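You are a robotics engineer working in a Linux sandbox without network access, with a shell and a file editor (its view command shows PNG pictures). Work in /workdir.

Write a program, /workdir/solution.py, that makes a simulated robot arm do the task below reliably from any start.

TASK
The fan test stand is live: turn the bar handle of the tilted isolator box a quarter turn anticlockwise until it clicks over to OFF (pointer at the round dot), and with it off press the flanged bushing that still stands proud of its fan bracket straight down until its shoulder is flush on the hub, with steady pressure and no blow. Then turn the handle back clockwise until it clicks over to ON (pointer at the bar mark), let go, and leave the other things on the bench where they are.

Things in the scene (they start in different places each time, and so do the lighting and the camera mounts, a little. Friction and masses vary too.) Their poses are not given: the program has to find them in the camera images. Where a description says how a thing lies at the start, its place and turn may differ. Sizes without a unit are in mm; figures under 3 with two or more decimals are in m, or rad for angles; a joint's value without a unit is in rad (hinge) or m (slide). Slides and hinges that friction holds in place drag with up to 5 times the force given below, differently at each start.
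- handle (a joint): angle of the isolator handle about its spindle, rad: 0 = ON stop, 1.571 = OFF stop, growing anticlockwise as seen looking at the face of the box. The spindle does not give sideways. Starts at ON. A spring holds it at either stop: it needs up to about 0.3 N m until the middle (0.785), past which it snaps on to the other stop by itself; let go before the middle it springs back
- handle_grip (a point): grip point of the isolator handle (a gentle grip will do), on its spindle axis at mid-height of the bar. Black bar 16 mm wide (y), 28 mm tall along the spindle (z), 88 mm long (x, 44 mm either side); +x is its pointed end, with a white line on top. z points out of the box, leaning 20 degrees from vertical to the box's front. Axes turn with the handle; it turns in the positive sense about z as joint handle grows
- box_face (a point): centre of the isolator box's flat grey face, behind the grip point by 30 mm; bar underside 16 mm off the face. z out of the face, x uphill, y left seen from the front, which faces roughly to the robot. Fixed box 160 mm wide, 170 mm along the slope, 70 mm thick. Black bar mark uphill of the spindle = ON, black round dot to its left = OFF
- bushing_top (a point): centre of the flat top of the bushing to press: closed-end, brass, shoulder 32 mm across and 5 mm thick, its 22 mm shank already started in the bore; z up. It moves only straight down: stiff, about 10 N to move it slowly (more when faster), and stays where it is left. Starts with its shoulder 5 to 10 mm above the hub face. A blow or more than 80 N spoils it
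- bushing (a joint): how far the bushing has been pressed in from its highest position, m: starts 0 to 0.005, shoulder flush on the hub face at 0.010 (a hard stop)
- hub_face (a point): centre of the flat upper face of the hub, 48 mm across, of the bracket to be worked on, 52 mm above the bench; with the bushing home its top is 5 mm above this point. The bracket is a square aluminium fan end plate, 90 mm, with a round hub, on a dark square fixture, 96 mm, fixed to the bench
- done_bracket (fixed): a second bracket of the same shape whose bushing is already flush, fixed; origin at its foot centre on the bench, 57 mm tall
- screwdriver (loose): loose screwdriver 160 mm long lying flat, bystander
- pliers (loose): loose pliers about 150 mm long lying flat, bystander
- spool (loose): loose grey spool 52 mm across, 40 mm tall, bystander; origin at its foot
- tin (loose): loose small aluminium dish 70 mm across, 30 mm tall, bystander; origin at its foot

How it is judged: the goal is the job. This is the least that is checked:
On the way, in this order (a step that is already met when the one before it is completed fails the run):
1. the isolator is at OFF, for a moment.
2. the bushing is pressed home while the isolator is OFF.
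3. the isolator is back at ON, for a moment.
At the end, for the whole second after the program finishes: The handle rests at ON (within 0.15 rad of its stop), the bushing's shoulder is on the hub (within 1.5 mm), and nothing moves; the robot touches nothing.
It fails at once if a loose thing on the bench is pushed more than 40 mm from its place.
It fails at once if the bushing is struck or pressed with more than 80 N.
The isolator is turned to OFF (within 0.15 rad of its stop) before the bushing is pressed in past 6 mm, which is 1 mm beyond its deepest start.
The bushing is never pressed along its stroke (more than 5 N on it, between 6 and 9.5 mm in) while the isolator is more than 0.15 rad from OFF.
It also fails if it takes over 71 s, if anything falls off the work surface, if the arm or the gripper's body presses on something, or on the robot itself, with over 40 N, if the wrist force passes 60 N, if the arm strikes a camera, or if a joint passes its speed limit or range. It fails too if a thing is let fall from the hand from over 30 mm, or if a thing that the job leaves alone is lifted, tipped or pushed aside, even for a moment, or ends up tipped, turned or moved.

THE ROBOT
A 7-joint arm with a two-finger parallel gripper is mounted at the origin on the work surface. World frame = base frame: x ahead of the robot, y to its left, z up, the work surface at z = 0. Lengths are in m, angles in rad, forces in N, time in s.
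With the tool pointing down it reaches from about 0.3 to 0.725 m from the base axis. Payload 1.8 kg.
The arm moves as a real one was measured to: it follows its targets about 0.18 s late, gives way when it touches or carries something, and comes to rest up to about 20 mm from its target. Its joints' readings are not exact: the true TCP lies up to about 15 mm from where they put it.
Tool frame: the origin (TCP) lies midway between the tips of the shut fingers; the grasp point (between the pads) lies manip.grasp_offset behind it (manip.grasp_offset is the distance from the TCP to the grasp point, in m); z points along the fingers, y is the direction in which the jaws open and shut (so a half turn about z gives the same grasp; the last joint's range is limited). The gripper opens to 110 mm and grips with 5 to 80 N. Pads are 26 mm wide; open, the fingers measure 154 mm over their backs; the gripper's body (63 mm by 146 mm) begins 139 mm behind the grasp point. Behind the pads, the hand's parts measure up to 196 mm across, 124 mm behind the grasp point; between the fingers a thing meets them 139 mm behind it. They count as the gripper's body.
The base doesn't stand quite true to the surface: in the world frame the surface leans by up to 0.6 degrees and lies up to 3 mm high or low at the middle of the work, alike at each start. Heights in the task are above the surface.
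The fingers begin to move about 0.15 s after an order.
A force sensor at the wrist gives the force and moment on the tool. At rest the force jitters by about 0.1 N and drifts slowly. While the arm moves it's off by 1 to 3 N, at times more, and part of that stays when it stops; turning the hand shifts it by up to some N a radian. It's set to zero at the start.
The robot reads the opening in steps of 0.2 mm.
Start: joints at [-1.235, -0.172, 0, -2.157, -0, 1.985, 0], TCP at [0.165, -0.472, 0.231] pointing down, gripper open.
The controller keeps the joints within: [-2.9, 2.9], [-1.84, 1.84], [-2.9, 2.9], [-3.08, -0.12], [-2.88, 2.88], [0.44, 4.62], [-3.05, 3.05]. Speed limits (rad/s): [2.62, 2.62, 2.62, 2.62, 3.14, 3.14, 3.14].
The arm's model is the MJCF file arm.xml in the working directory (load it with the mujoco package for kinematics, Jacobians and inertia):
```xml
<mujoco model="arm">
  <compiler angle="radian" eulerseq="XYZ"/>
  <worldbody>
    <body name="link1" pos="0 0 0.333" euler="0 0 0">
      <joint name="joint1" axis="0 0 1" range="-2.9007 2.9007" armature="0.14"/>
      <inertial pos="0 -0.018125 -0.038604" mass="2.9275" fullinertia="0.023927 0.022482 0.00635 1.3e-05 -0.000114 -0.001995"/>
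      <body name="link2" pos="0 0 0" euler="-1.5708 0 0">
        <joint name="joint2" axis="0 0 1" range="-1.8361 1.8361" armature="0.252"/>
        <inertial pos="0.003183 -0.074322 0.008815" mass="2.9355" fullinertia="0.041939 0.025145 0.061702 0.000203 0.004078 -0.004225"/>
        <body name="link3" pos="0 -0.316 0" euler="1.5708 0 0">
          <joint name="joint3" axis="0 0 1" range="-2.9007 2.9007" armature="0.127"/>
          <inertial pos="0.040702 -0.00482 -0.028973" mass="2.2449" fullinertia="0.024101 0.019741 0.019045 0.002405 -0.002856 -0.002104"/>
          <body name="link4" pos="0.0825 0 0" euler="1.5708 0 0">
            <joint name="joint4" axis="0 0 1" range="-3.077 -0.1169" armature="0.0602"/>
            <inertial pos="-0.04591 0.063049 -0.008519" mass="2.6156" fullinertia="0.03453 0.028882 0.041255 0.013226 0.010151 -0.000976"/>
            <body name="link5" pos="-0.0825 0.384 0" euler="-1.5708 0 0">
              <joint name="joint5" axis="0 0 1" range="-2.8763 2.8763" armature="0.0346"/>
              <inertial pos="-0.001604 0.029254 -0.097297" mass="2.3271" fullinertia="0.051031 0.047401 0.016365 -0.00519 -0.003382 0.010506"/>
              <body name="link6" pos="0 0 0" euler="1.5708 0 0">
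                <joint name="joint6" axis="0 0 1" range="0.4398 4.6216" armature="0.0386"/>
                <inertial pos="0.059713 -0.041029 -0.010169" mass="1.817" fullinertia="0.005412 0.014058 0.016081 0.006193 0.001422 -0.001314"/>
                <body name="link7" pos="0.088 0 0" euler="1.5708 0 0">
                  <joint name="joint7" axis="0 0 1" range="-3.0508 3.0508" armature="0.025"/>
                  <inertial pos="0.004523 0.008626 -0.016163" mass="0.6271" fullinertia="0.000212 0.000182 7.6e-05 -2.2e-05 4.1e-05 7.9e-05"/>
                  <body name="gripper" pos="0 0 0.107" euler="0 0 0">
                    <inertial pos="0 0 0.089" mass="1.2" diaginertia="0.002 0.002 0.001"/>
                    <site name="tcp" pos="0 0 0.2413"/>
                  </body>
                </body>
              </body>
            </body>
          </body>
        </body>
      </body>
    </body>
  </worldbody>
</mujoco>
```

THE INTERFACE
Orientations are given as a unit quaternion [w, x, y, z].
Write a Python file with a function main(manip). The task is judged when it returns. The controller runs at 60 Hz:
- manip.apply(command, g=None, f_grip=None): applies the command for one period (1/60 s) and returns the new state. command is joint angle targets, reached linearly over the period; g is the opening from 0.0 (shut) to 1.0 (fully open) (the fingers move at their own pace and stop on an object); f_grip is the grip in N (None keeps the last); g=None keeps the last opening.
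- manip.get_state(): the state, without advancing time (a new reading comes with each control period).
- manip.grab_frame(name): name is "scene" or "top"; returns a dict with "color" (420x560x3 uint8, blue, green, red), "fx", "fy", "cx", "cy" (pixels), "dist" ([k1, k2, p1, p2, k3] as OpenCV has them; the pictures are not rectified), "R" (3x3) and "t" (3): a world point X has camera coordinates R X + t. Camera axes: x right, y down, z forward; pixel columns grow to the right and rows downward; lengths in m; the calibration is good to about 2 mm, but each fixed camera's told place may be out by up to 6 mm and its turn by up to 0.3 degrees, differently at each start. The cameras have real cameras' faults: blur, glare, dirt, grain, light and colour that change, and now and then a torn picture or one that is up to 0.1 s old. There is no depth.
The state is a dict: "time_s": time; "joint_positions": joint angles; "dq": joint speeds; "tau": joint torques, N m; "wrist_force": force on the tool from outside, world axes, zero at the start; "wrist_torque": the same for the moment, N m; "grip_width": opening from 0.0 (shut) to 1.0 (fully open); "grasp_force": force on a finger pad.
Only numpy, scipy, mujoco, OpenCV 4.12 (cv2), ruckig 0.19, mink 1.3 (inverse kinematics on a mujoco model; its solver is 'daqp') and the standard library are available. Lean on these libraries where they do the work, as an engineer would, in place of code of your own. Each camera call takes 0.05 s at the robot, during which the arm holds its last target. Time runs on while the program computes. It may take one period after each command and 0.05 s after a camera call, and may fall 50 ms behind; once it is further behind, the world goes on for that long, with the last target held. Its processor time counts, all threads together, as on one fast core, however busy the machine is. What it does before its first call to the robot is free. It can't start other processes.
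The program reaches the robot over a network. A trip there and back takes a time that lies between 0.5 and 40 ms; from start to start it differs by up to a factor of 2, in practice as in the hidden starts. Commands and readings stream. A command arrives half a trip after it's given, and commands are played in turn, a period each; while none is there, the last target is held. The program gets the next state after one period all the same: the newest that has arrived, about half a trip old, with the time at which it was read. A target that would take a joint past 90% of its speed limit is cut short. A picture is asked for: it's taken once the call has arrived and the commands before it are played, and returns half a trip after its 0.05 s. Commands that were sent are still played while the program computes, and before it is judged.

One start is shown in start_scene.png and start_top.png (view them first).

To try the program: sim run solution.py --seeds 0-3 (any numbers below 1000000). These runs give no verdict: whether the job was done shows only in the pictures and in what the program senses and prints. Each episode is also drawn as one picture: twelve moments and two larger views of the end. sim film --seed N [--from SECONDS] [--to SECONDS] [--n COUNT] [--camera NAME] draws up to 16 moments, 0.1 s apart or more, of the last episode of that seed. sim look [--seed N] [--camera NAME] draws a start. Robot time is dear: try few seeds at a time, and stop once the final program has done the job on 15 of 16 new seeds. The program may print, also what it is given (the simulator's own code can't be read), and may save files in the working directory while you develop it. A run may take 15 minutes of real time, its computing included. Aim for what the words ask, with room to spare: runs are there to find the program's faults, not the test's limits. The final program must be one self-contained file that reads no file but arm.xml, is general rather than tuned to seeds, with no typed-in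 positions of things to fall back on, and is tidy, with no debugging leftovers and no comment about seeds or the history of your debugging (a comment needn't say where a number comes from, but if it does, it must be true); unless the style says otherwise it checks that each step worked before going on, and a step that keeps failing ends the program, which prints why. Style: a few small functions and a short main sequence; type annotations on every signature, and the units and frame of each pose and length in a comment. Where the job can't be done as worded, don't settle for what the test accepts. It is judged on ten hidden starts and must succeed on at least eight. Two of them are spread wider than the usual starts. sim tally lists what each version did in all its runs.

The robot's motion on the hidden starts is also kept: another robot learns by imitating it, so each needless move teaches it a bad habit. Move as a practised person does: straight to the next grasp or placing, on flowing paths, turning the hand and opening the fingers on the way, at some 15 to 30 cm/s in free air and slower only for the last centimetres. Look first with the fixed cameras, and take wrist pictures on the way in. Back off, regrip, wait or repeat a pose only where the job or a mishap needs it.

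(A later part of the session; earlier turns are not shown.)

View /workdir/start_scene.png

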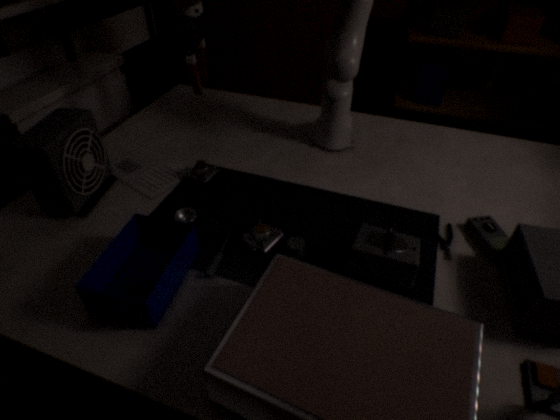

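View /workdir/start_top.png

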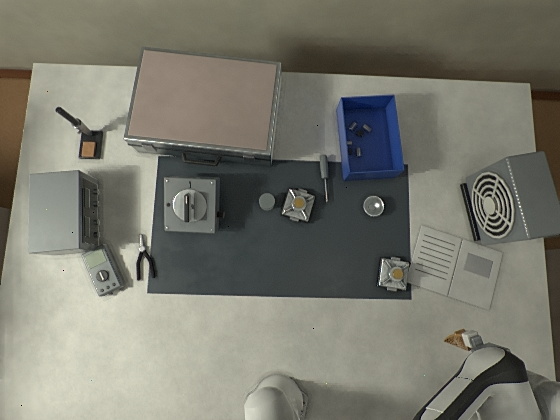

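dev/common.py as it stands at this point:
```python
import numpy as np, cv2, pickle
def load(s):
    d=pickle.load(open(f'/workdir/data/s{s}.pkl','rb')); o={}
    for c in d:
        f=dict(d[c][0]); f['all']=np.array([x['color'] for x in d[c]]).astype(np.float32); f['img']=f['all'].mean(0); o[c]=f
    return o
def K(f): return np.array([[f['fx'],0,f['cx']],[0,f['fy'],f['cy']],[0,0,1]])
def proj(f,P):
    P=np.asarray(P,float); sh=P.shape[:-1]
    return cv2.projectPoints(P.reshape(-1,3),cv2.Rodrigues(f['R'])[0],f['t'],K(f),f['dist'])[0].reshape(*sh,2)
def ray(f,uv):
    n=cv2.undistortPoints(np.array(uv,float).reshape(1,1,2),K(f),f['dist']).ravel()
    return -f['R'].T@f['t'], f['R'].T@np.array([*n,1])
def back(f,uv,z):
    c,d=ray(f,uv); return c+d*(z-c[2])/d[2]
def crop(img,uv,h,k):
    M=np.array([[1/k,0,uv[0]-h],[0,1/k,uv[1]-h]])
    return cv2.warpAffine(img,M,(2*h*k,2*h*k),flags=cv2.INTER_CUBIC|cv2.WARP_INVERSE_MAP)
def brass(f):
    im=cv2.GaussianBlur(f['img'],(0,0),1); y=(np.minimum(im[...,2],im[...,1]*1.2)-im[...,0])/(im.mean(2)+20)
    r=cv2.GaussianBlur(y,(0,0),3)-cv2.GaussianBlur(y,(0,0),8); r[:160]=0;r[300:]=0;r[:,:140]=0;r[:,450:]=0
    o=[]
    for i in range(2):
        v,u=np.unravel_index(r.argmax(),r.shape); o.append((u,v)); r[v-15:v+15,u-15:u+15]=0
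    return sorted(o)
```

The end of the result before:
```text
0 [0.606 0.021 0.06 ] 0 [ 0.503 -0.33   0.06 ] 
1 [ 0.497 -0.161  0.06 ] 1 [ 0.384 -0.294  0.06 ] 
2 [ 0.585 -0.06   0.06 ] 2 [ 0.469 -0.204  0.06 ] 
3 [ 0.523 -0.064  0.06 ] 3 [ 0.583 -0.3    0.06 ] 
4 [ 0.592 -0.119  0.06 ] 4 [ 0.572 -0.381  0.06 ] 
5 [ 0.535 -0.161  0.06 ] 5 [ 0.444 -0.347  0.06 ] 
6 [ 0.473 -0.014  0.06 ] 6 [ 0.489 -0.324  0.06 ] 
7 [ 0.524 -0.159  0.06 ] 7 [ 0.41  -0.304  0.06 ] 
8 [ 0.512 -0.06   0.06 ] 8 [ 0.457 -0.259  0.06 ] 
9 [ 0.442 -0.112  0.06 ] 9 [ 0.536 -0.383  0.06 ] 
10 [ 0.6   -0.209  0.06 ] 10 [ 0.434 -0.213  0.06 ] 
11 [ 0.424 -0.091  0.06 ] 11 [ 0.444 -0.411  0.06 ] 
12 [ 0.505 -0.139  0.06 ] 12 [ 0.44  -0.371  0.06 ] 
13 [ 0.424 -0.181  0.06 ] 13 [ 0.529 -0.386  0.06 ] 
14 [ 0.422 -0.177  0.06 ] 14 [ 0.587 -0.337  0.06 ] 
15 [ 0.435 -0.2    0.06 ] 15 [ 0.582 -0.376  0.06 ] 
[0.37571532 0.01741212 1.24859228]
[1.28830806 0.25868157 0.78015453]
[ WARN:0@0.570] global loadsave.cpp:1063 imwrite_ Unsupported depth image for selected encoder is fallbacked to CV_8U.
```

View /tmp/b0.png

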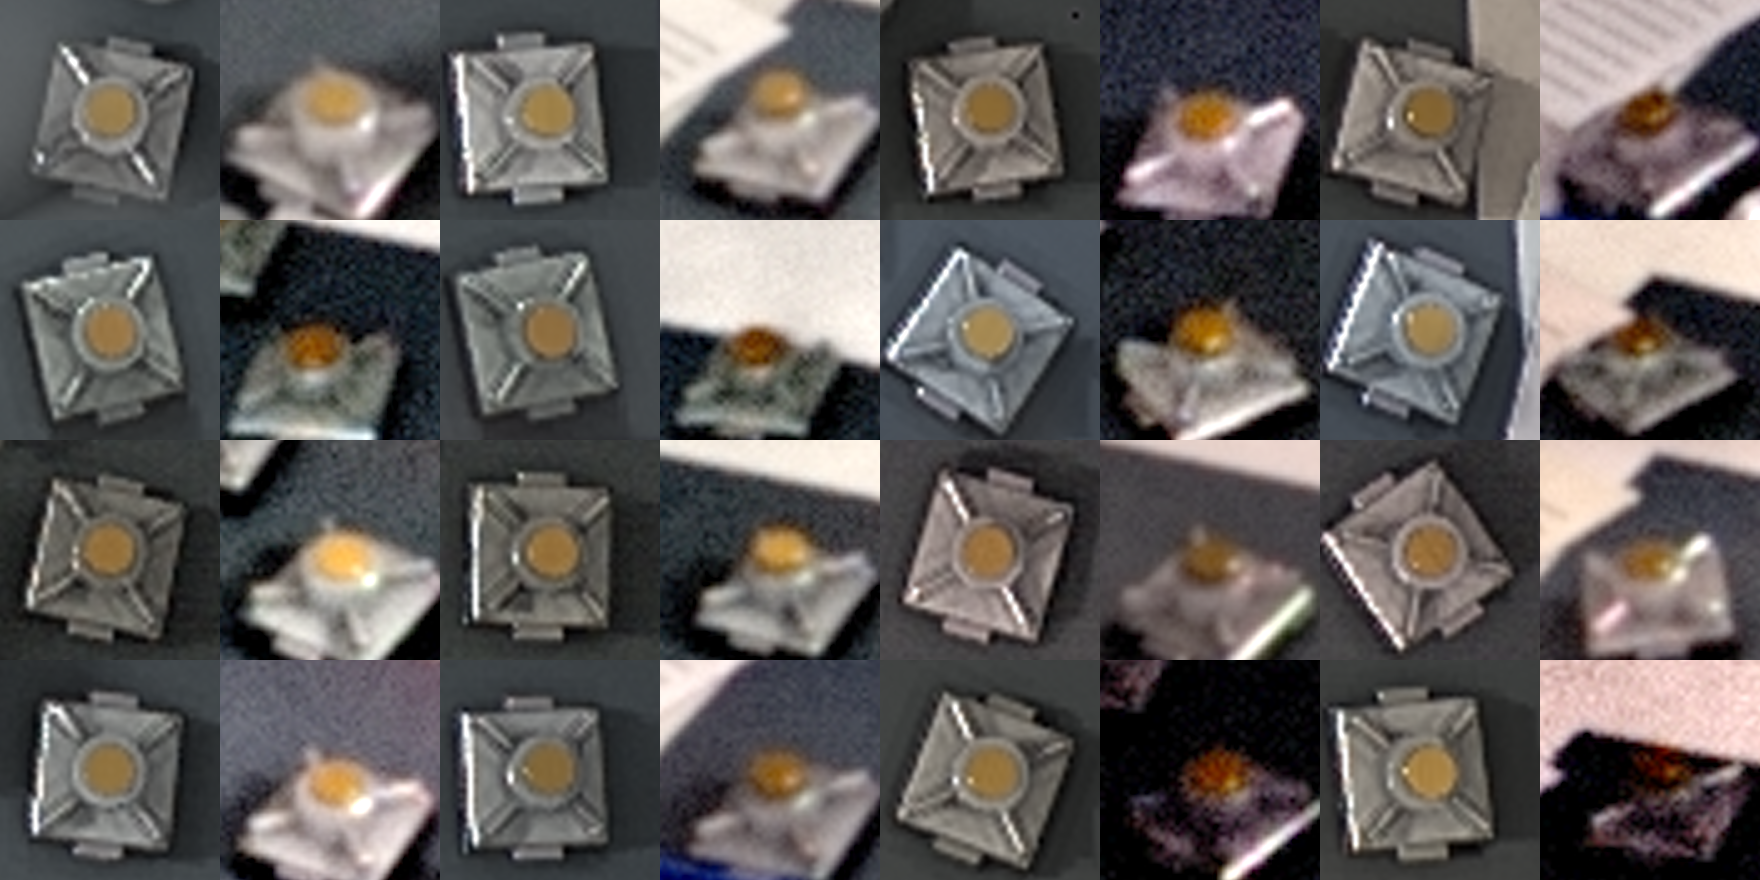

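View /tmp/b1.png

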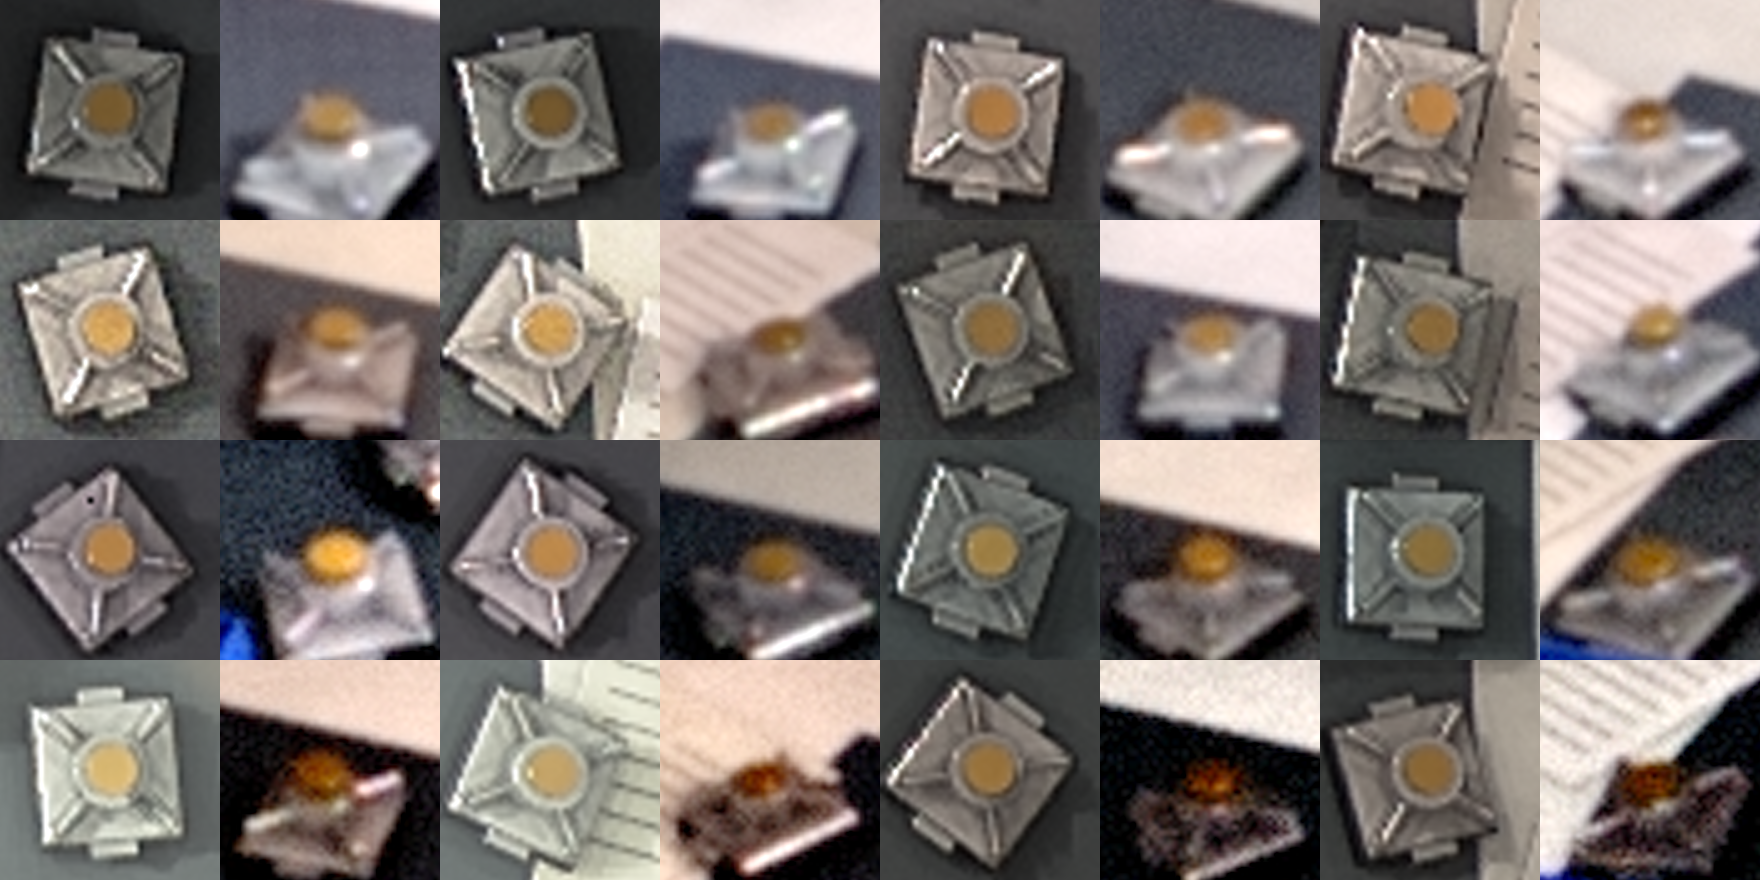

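```bash
cd /workdir/dev; cat > v2.py <<'E'
from common import *
C={0:(218,226),1:(206,254),2:(226,220),3:(249,198),6:(198,232),9:(197,234),11:(256,214),12:(184,246)}
rows=[]
for s,uv in C.items():
    d=load(s);P=back(d['top'],uv,.13)
    c=crop(d['scene']['img'],proj(d['scene'],P),44,5)
    rows.append(np.hstack([crop(d['top']['img'],uv,44,5),255*(c.clip(0)/np.percentile(c,99.5))**.7]))
cv2.imwrite('/tmp/b0.png',np.hstack([np.vstack(rows[:4]),np.vstack(rows[4:])]).clip(0,255).astype('u1'))
E
python v2.py
```

View /tmp/b0.png

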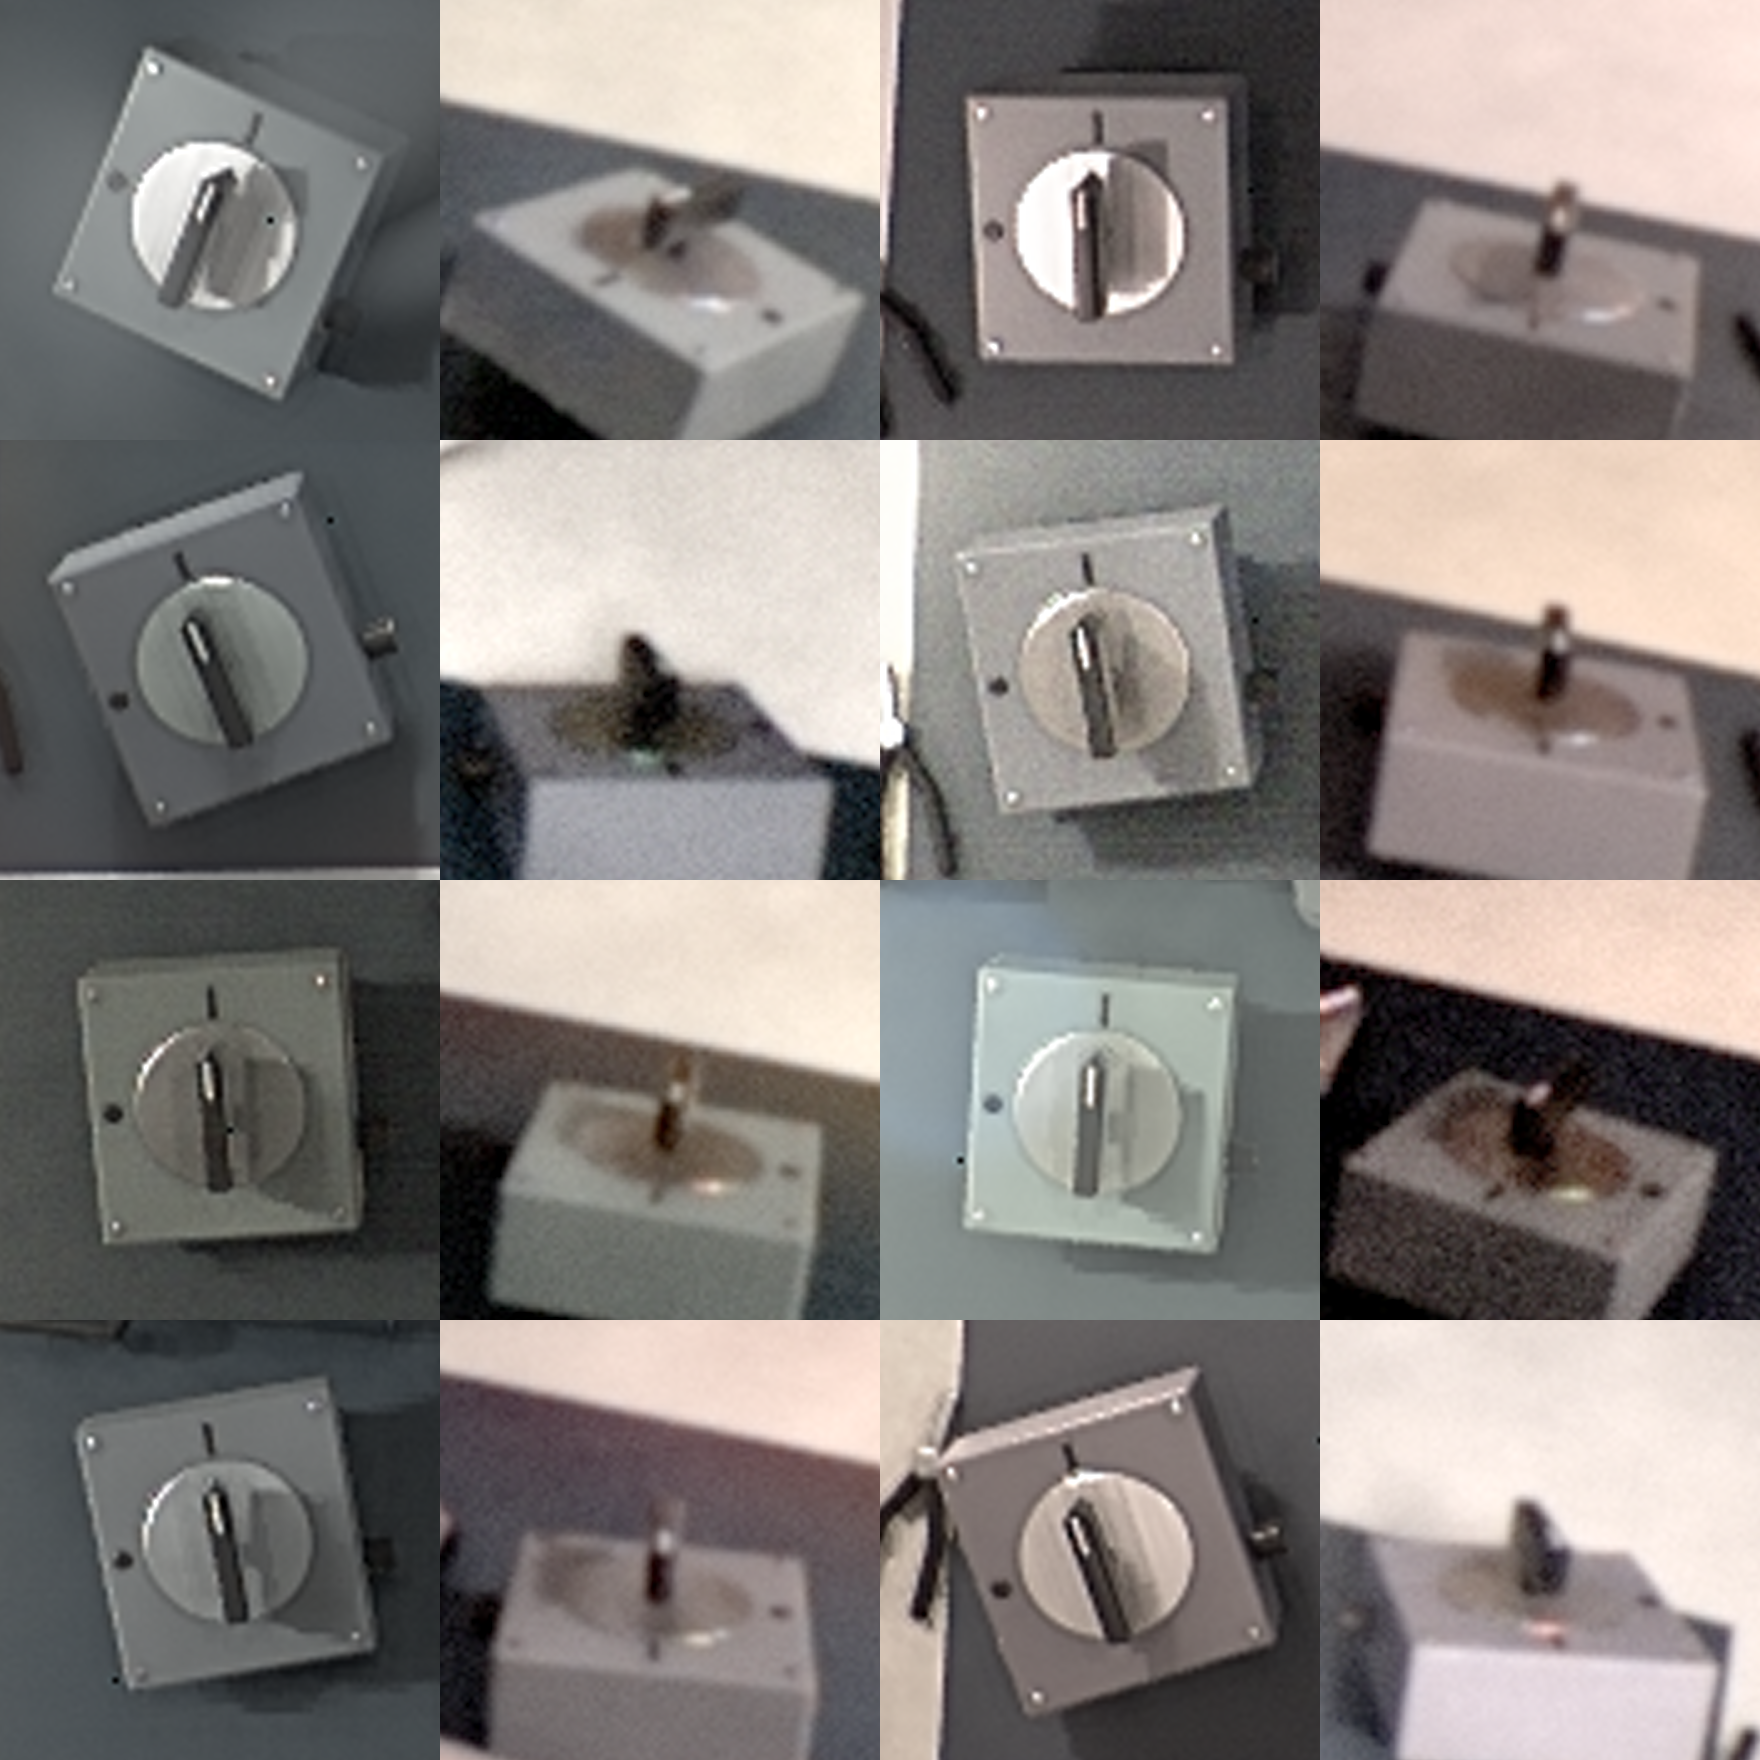

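```bash
cd /workdir/dev; cat > box0.py <<'E'
from common import *
from scipy.spatial.transform import Rotation as Rot
from scipy.optimize import least_squares
from scipy.ndimage import map_coordinates as mc
def Rb(yaw): return Rot.from_euler('ZY',[yaw,-np.radians(20)]).as_matrix()
def rect(cx,cy,hx,hy,z,n):
    t=np.linspace(-.85,.85,n);o=np.ones(n);P=[];N=[]
    for s in(1,-1):
        P+=[np.c_[cx+s*hx*o,cy+t*hy,z*o],np.c_[cx+t*hx,cy+s*hy*o,z*o]];N+=[np.c_[s*o,0*o,0*o],np.c_[0*o,s*o,0*o]]
    return np.vstack(P),np.vstack(N)
def ortho(f,z,res):
    X,Y=np.meshgrid(np.arange(.25,.85,res),np.arange(-.55,.55,res),indexing='ij')
    uv=proj(f,np.dstack([X,Y,0*X+z])).astype('f4');return cv2.remap(f['img'],uv[...,0],uv[...,1],1),X,Y
def coarse(f):
    res=.004;o,X,Y=ortho(f,.13,res);g=np.log(o.mean(2)+10)
    best=[]
    for yaw in np.radians(np.arange(-60,61,5)):
        a,b=np.meshgrid(*[np.arange(-30,31)*res]*2,indexing='ij')
        u=(a*np.cos(yaw)+b*np.sin(yaw))/np.cos(.349);v=-a*np.sin(yaw)+b*np.cos(yaw)
        T=.6*((abs(u)<.085)&(abs(v)<.08))+.3*(np.hypot(u,v)<.052)
        T[(abs(u+.012)<.044)&(abs(v)<.011)]=.2
        T[np.hypot(u,v-.066)<.006]=0
        r=cv2.matchTemplate(g,cv2.GaussianBlur(T.astype('f4'),(0,0),1),cv2.TM_CCOEFF_NORMED)
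        i,j=np.unravel_index(r.argmax(),r.shape);best.append((r.max(),X[i+30,0],Y[0,j+30],yaw))
    return max(best)
if __name__=='__main__':
  P,N=rect(0,0,.085,.08,0,14);A=[];out={}
  for s in range(16):
    d=load(s);c=coarse(d['top']);p=np.array([c[1],c[2],.13,c[3]])
    W=lambda p,P:P@Rb(p[3]).T+p[:3]
    res=[]
    for cams,ranges in((['top'],[4,3,2,1.5]),(['top','scene'],[5,4,3,2,2])):
      for rg in ranges:
        obs=[]
        for cam in cams:
            f=d[cam];g=cv2.GaussianBlur(f['img'].mean(2),(0,0),.6 if cam=='top' else 1.2)
            uv=proj(f,W(p,P));T=np.cross(N,[0,0,1]);tt=proj(f,W(p,P+T*.001))-uv;n=np.c_[tt[:,1],-tt[:,0]];n/=np.linalg.norm(n,axis=1)[:,None]
            r=min(rg,1.5) if len(cams)>1 and cam=='top' else rg
            k=np.arange(-r,r+.01,.1);S=lambda o:mc(g,(uv[:,None]+n[:,None]*(k+o)[None,:,None]).transpose(2,0,1)[::-1],order=3)
            gr=abs(S(.5)-S(-.5));obs.append((f,uv+n*k[gr.argmax(1)][:,None],n))
        p=least_squares(lambda p:np.concatenate([((proj(f,W(p,P))-e)*n).sum(1) for f,e,n in obs]),p,loss='cauchy',f_scale=.4,x_scale=[.003,.003,.003,.03]).x
      res.append(p.copy())
    print(s,np.round(c,3),*[r.round(4) for r in res])
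    p=res[0];out[s]=p
    a,b=np.meshgrid(*[np.arange(100,-100,-.25)/1000]*2,indexing='ij')
    uv=proj(d['top'],W(p,np.dstack([a,b,0*a]))).astype('f4');im=cv2.remap(d['top']['img'],uv[...,0],uv[...,1],cv2.INTER_CUBIC);A.append(im/np.median(im)*110)
  cv2.imwrite('/tmp/a.png',np.mean(A,0).clip(0,255).astype('u1'))
E
python box0.py
```

View /tmp/a.png

```text
0 [ 0.771  0.518  0.206 -0.436] [ 0.5237  0.2122  0.0698 -0.4425] [ 0.5244  0.2134  0.0636 -0.4429]
1 [0.654 0.446 0.258 0.349] [0.4371 0.254  0.1392 0.338 ] [0.4395 0.2445 0.1456 0.3283]
2 [0.627 0.538 0.182 0.087] [0.5354 0.1785 0.1349 0.0806] [0.5353 0.1785 0.136  0.0846]
3 [0.683 0.59  0.138 0.175] [0.5859 0.1337 0.1176 0.1923] [0.5855 0.1335 0.1196 0.1983]
4 [ 0.773  0.582  0.122 -0.175] [ 0.5887  0.1254  0.0712 -0.2038] [ 0.5837  0.1228  0.0931 -0.2062]
5 [0.672 0.518 0.178 0.087] [0.5162 0.1807 0.1337 0.0743] [0.5172 0.1742 0.1297 0.07  ]
6 [0.82  0.494 0.258 0.   ] [0.4983 0.2692 0.0668 0.0029] [ 0.4965  0.2654  0.0853 -0.0018]
7 [ 0.686  0.454  0.206 -0.262] [ 0.4569  0.2154  0.0698 -0.2723] [ 0.4545  0.213   0.0926 -0.2752]
8 [0.712 0.49  0.15  0.   ] [ 0.4943  0.1567  0.0756 -0.0705] [ 0.4935  0.1554  0.0848 -0.0779]
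9 [0.492 0.61  0.05  0.087] [ 0.608   0.0443  0.1259 -0.0025] [ 0.6089  0.0503  0.1229 -0.1284]
10 [ 0.708  0.554  0.158 -0.087] [ 0.5605  0.1617  0.0742 -0.1512] [ 0.558   0.161   0.0886 -0.1477]
11 [ 0.656  0.546  0.114 -0.087] [ 0.55    0.1183  0.0765 -0.0984] [ 0.5485  0.1163  0.0877 -0.1005]
12 [0.466 0.454 0.298 0.262] [0.4514 0.29   0.1467 0.3051] [0.4506 0.2871 0.1571 0.3078]
13 [ 0.751  0.59   0.142 -0.175] [ 0.5825  0.1379  0.141  -0.1944] [ 0.5829  0.138   0.1399 -0.2022]
14 [ 0.736  0.474  0.118 -0.175] [ 0.4731  0.1216  0.0796 -0.1837] [ 0.4726  0.1207  0.0865 -0.1868]
15 [ 0.514  0.51   0.194 -0.524] [ 0.5119  0.2035  0.0776 -0.555 ] [ 0.5108  0.2016  0.0869 -0.5609]
```

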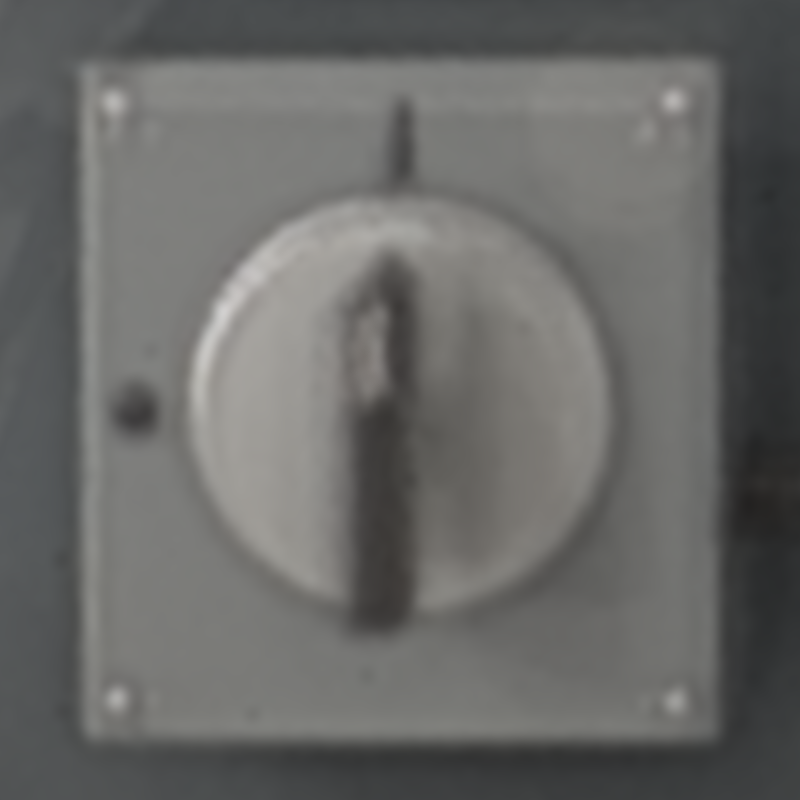

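```bash
cd /workdir/dev; cat > box1.py <<'E'
from box0 import *
from scipy.optimize import minimize
import time
def ring(r,z,n,c=(0,0)):
    a=np.arange(n)*2*np.pi/n;return np.c_[c[0]+r*np.cos(a),c[1]+r*np.sin(a),z+0*a]
def line(a,b,n): return np.linspace(a,b,n)
def model(G):
    doty,m0,m1,sx,sy,dr,dz=G
    F=[]  # bright pts, dark pts, weight
    F.append((ring(.010,0,8,(0,doty)),ring(.002,0,8,(0,doty)),1))
    for s in(1,-1):
        F.append((line((m0,s*.006,0),(m1,s*.006,0),4),line((m0,0,0),(m1,0,0),4),.5))
        for t in(1,-1): F.append((ring(0,.001,4,(s*sx,t*sy)),ring(.006,.001,4,(s*sx,t*sy)),.25))
        F.append((line((-.07,s*.077,0),(.07,s*.077,0),8),line((-.07,s*.083,0),(.07,s*.083,0),8),.5))
    F.append((line((-.082,-.07,0),(-.082,.07,0),8),line((-.088,-.07,0),(-.088,.07,0),8),.7))
    F.append((ring(dr-.003,dz,24),ring(dr+.003,dz,24),1))
    for s in(1,-1):F.append((line((-.035,s*.016,.036),(.02,s*.016,.036),5),line((-.035,s*.004,.04),(.02,s*.004,.04),5),.4))
    return np.vstack([f[0] for f in F]),np.vstack([f[1] for f in F]),np.concatenate([np.full(len(f[0]),f[2]/len(f[0])) for f in F])
def pj(f,P):
    c=P@f['R'].T+f['t'];x=c[...,0]/c[...,2];y=c[...,1]/c[...,2];r=x*x+y*y;k1,k2,p1,p2,k3=f['dist'];m=1+r*(k1+r*(k2+r*k3))
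    return np.stack([f['cy']+f['fy']*(y*m+p1*(r+2*y*y)+2*p2*x*y),f['cx']+f['fx']*(x*m+2*p1*x*y+p2*(r+2*x*x))])
G=[.066,.057,.074,.075,.070,.052,.003]
B,D,w=model(G)
def score(f,g,pos,yaw):
    R=Rb(yaw);pos=np.asarray(pos)[...,None,:]
    c=mc(g,pj(f,B@R.T+pos),order=1)-mc(g,pj(f,D@R.T+pos),order=1)
    return np.tanh(c/.35)@w
A=[];Z=.098
for s in range(16):
    d=load(s);f=d['top'];g=np.log(f['img'].mean(2)+10);gs=cv2.GaussianBlur(g,(0,0),1)
    t=time.time()
    X,Y=np.meshgrid(np.arange(.35,.7,.005),np.arange(0,.4,.005));pos=np.c_[X.ravel(),Y.ravel(),X.ravel()*0+Z]
    yaws=np.radians(np.arange(-45,46,5));S=np.array([score(f,gs,pos,y) for y in yaws]);i,j=np.unravel_index(S.argmax(),S.shape)
    p=np.r_[pos[j],yaws[i]];g=cv2.GaussianBlur(g,(0,0),.6)
    r=minimize(lambda p:-score(f,g,p[:3],p[3]),p,method='Nelder-Mead',options=dict(initial_simplex=np.vstack([p,p+np.diag([.003,.003,.01,.04])]),xatol=1e-4));p=r.x
    # scene: slide along the top ray
    f2=d['scene'];g2=cv2.GaussianBlur(f2['img'].mean(2),(0,0),1);c=-f['R'].T@f['t']
    zs=np.arange(.06,.14,.001);best=(-1e9,)
    for dy in np.arange(-.015,.016,.001):
        pos=c+(p[:3]-c)*((zs-c[2])/(p[2]-c[2]))[:,None]+[0,dy,0];R=Rb(p[3])
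        Pr,N=rect(0,0,.085,.08,0,12);e=lambda Q:mc(g2,pj(f2,Q@R.T+pos[:,None]),order=1)
        sc=abs((e(Pr+N*.005)-e(Pr-N*.005)).reshape(len(zs),4,12).mean(2))**.5
        sc=sc.sum(1);best=max(best,(sc.max(),zs[sc.argmax()],dy))
    print(s,S.max().round(2),round(r.fun,2),p.round(4),np.round(best,3))
    a,b=np.meshgrid(*[np.arange(100,-100,-.25)/1000]*2,indexing='ij')
    im=mc(f['img'].mean(2),pj(f,np.dstack([a,b,0*a])@Rb(p[3]).T+p[:3]));A.append(im/np.median(im)*110)
sm=[cv2.resize(a,(200,200),interpolation=3) for a in A]
cv2.imwrite('/tmp/a.png',np.hstack([np.mean(A,0),np.vstack([np.hstack(sm[i*4:i*4+4]) for i in range(4)])]).clip(0,255).astype('u1'))
E
python box1.py
```

View /tmp/a.png

```text
0 3.16 -4.32 [ 0.5237  0.2125  0.0697 -0.4421] [1.7444e+01 1.0400e-01 3.0000e-03]
1 3.31 -4.64 [0.438  0.2632 0.0729 0.3394] [12.668  0.083 -0.014]
2 3.92 -4.56 [0.5394 0.189  0.0775 0.0748] [1.5381e+01 9.4000e-02 4.0000e-03]
3 3.97 -5.01 [0.5889 0.1387 0.0807 0.1899] [1.5515e+01 9.0000e-02 3.0000e-03]
4 3.84 -4.8 [ 0.5884  0.1254  0.074  -0.2168] [1.4087e+01 9.4000e-02 3.0000e-03]
5 4.03 -5.07 [0.5193 0.1841 0.0706 0.0765] [ 1.1388e+01  9.5000e-02 -2.0000e-03]
6 4.25 -5.41 [ 0.498   0.2686  0.0713 -0.0016] [18.613  0.086  0.   ]
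7 3.89 -4.78 [ 0.4568  0.2154  0.0709 -0.2732] [8.797 0.094 0.009]
8 3.81 -5.16 [ 0.4937  0.1555  0.0809 -0.0731] [1.7025e+01 9.2000e-02 9.0000e-03]
9 3.51 -4.51 [0.5077 0.2853 0.0714 0.1008] [1.4613e+01 9.6000e-02 1.0000e-03]
10 3.53 -4.85 [ 0.5606  0.1623  0.0732 -0.1608] [1.4106e+01 9.0000e-02 7.0000e-03]
11 3.19 -4.14 [ 0.5487  0.1173  0.0839 -0.101 ] [ 1.0616e+01  8.9000e-02 -1.0000e-03]
12 4.28 -5.33 [0.4494 0.3108 0.0769 0.3151] [ 1.4585e+01  8.5000e-02 -7.0000e-03]
13 3.72 -4.63 [ 0.5891  0.1495  0.0769 -0.1952] [1.5378e+01 9.7000e-02 1.0000e-03]
14 4.05 -5.05 [ 0.4731  0.1221  0.0757 -0.1858] [11.468  0.089  0.   ]
15 3.41 -4.66 [ 0.5118  0.2039  0.0745 -0.5467] [ 7.395e+00  8.600e-02 -2.000e-03]
```

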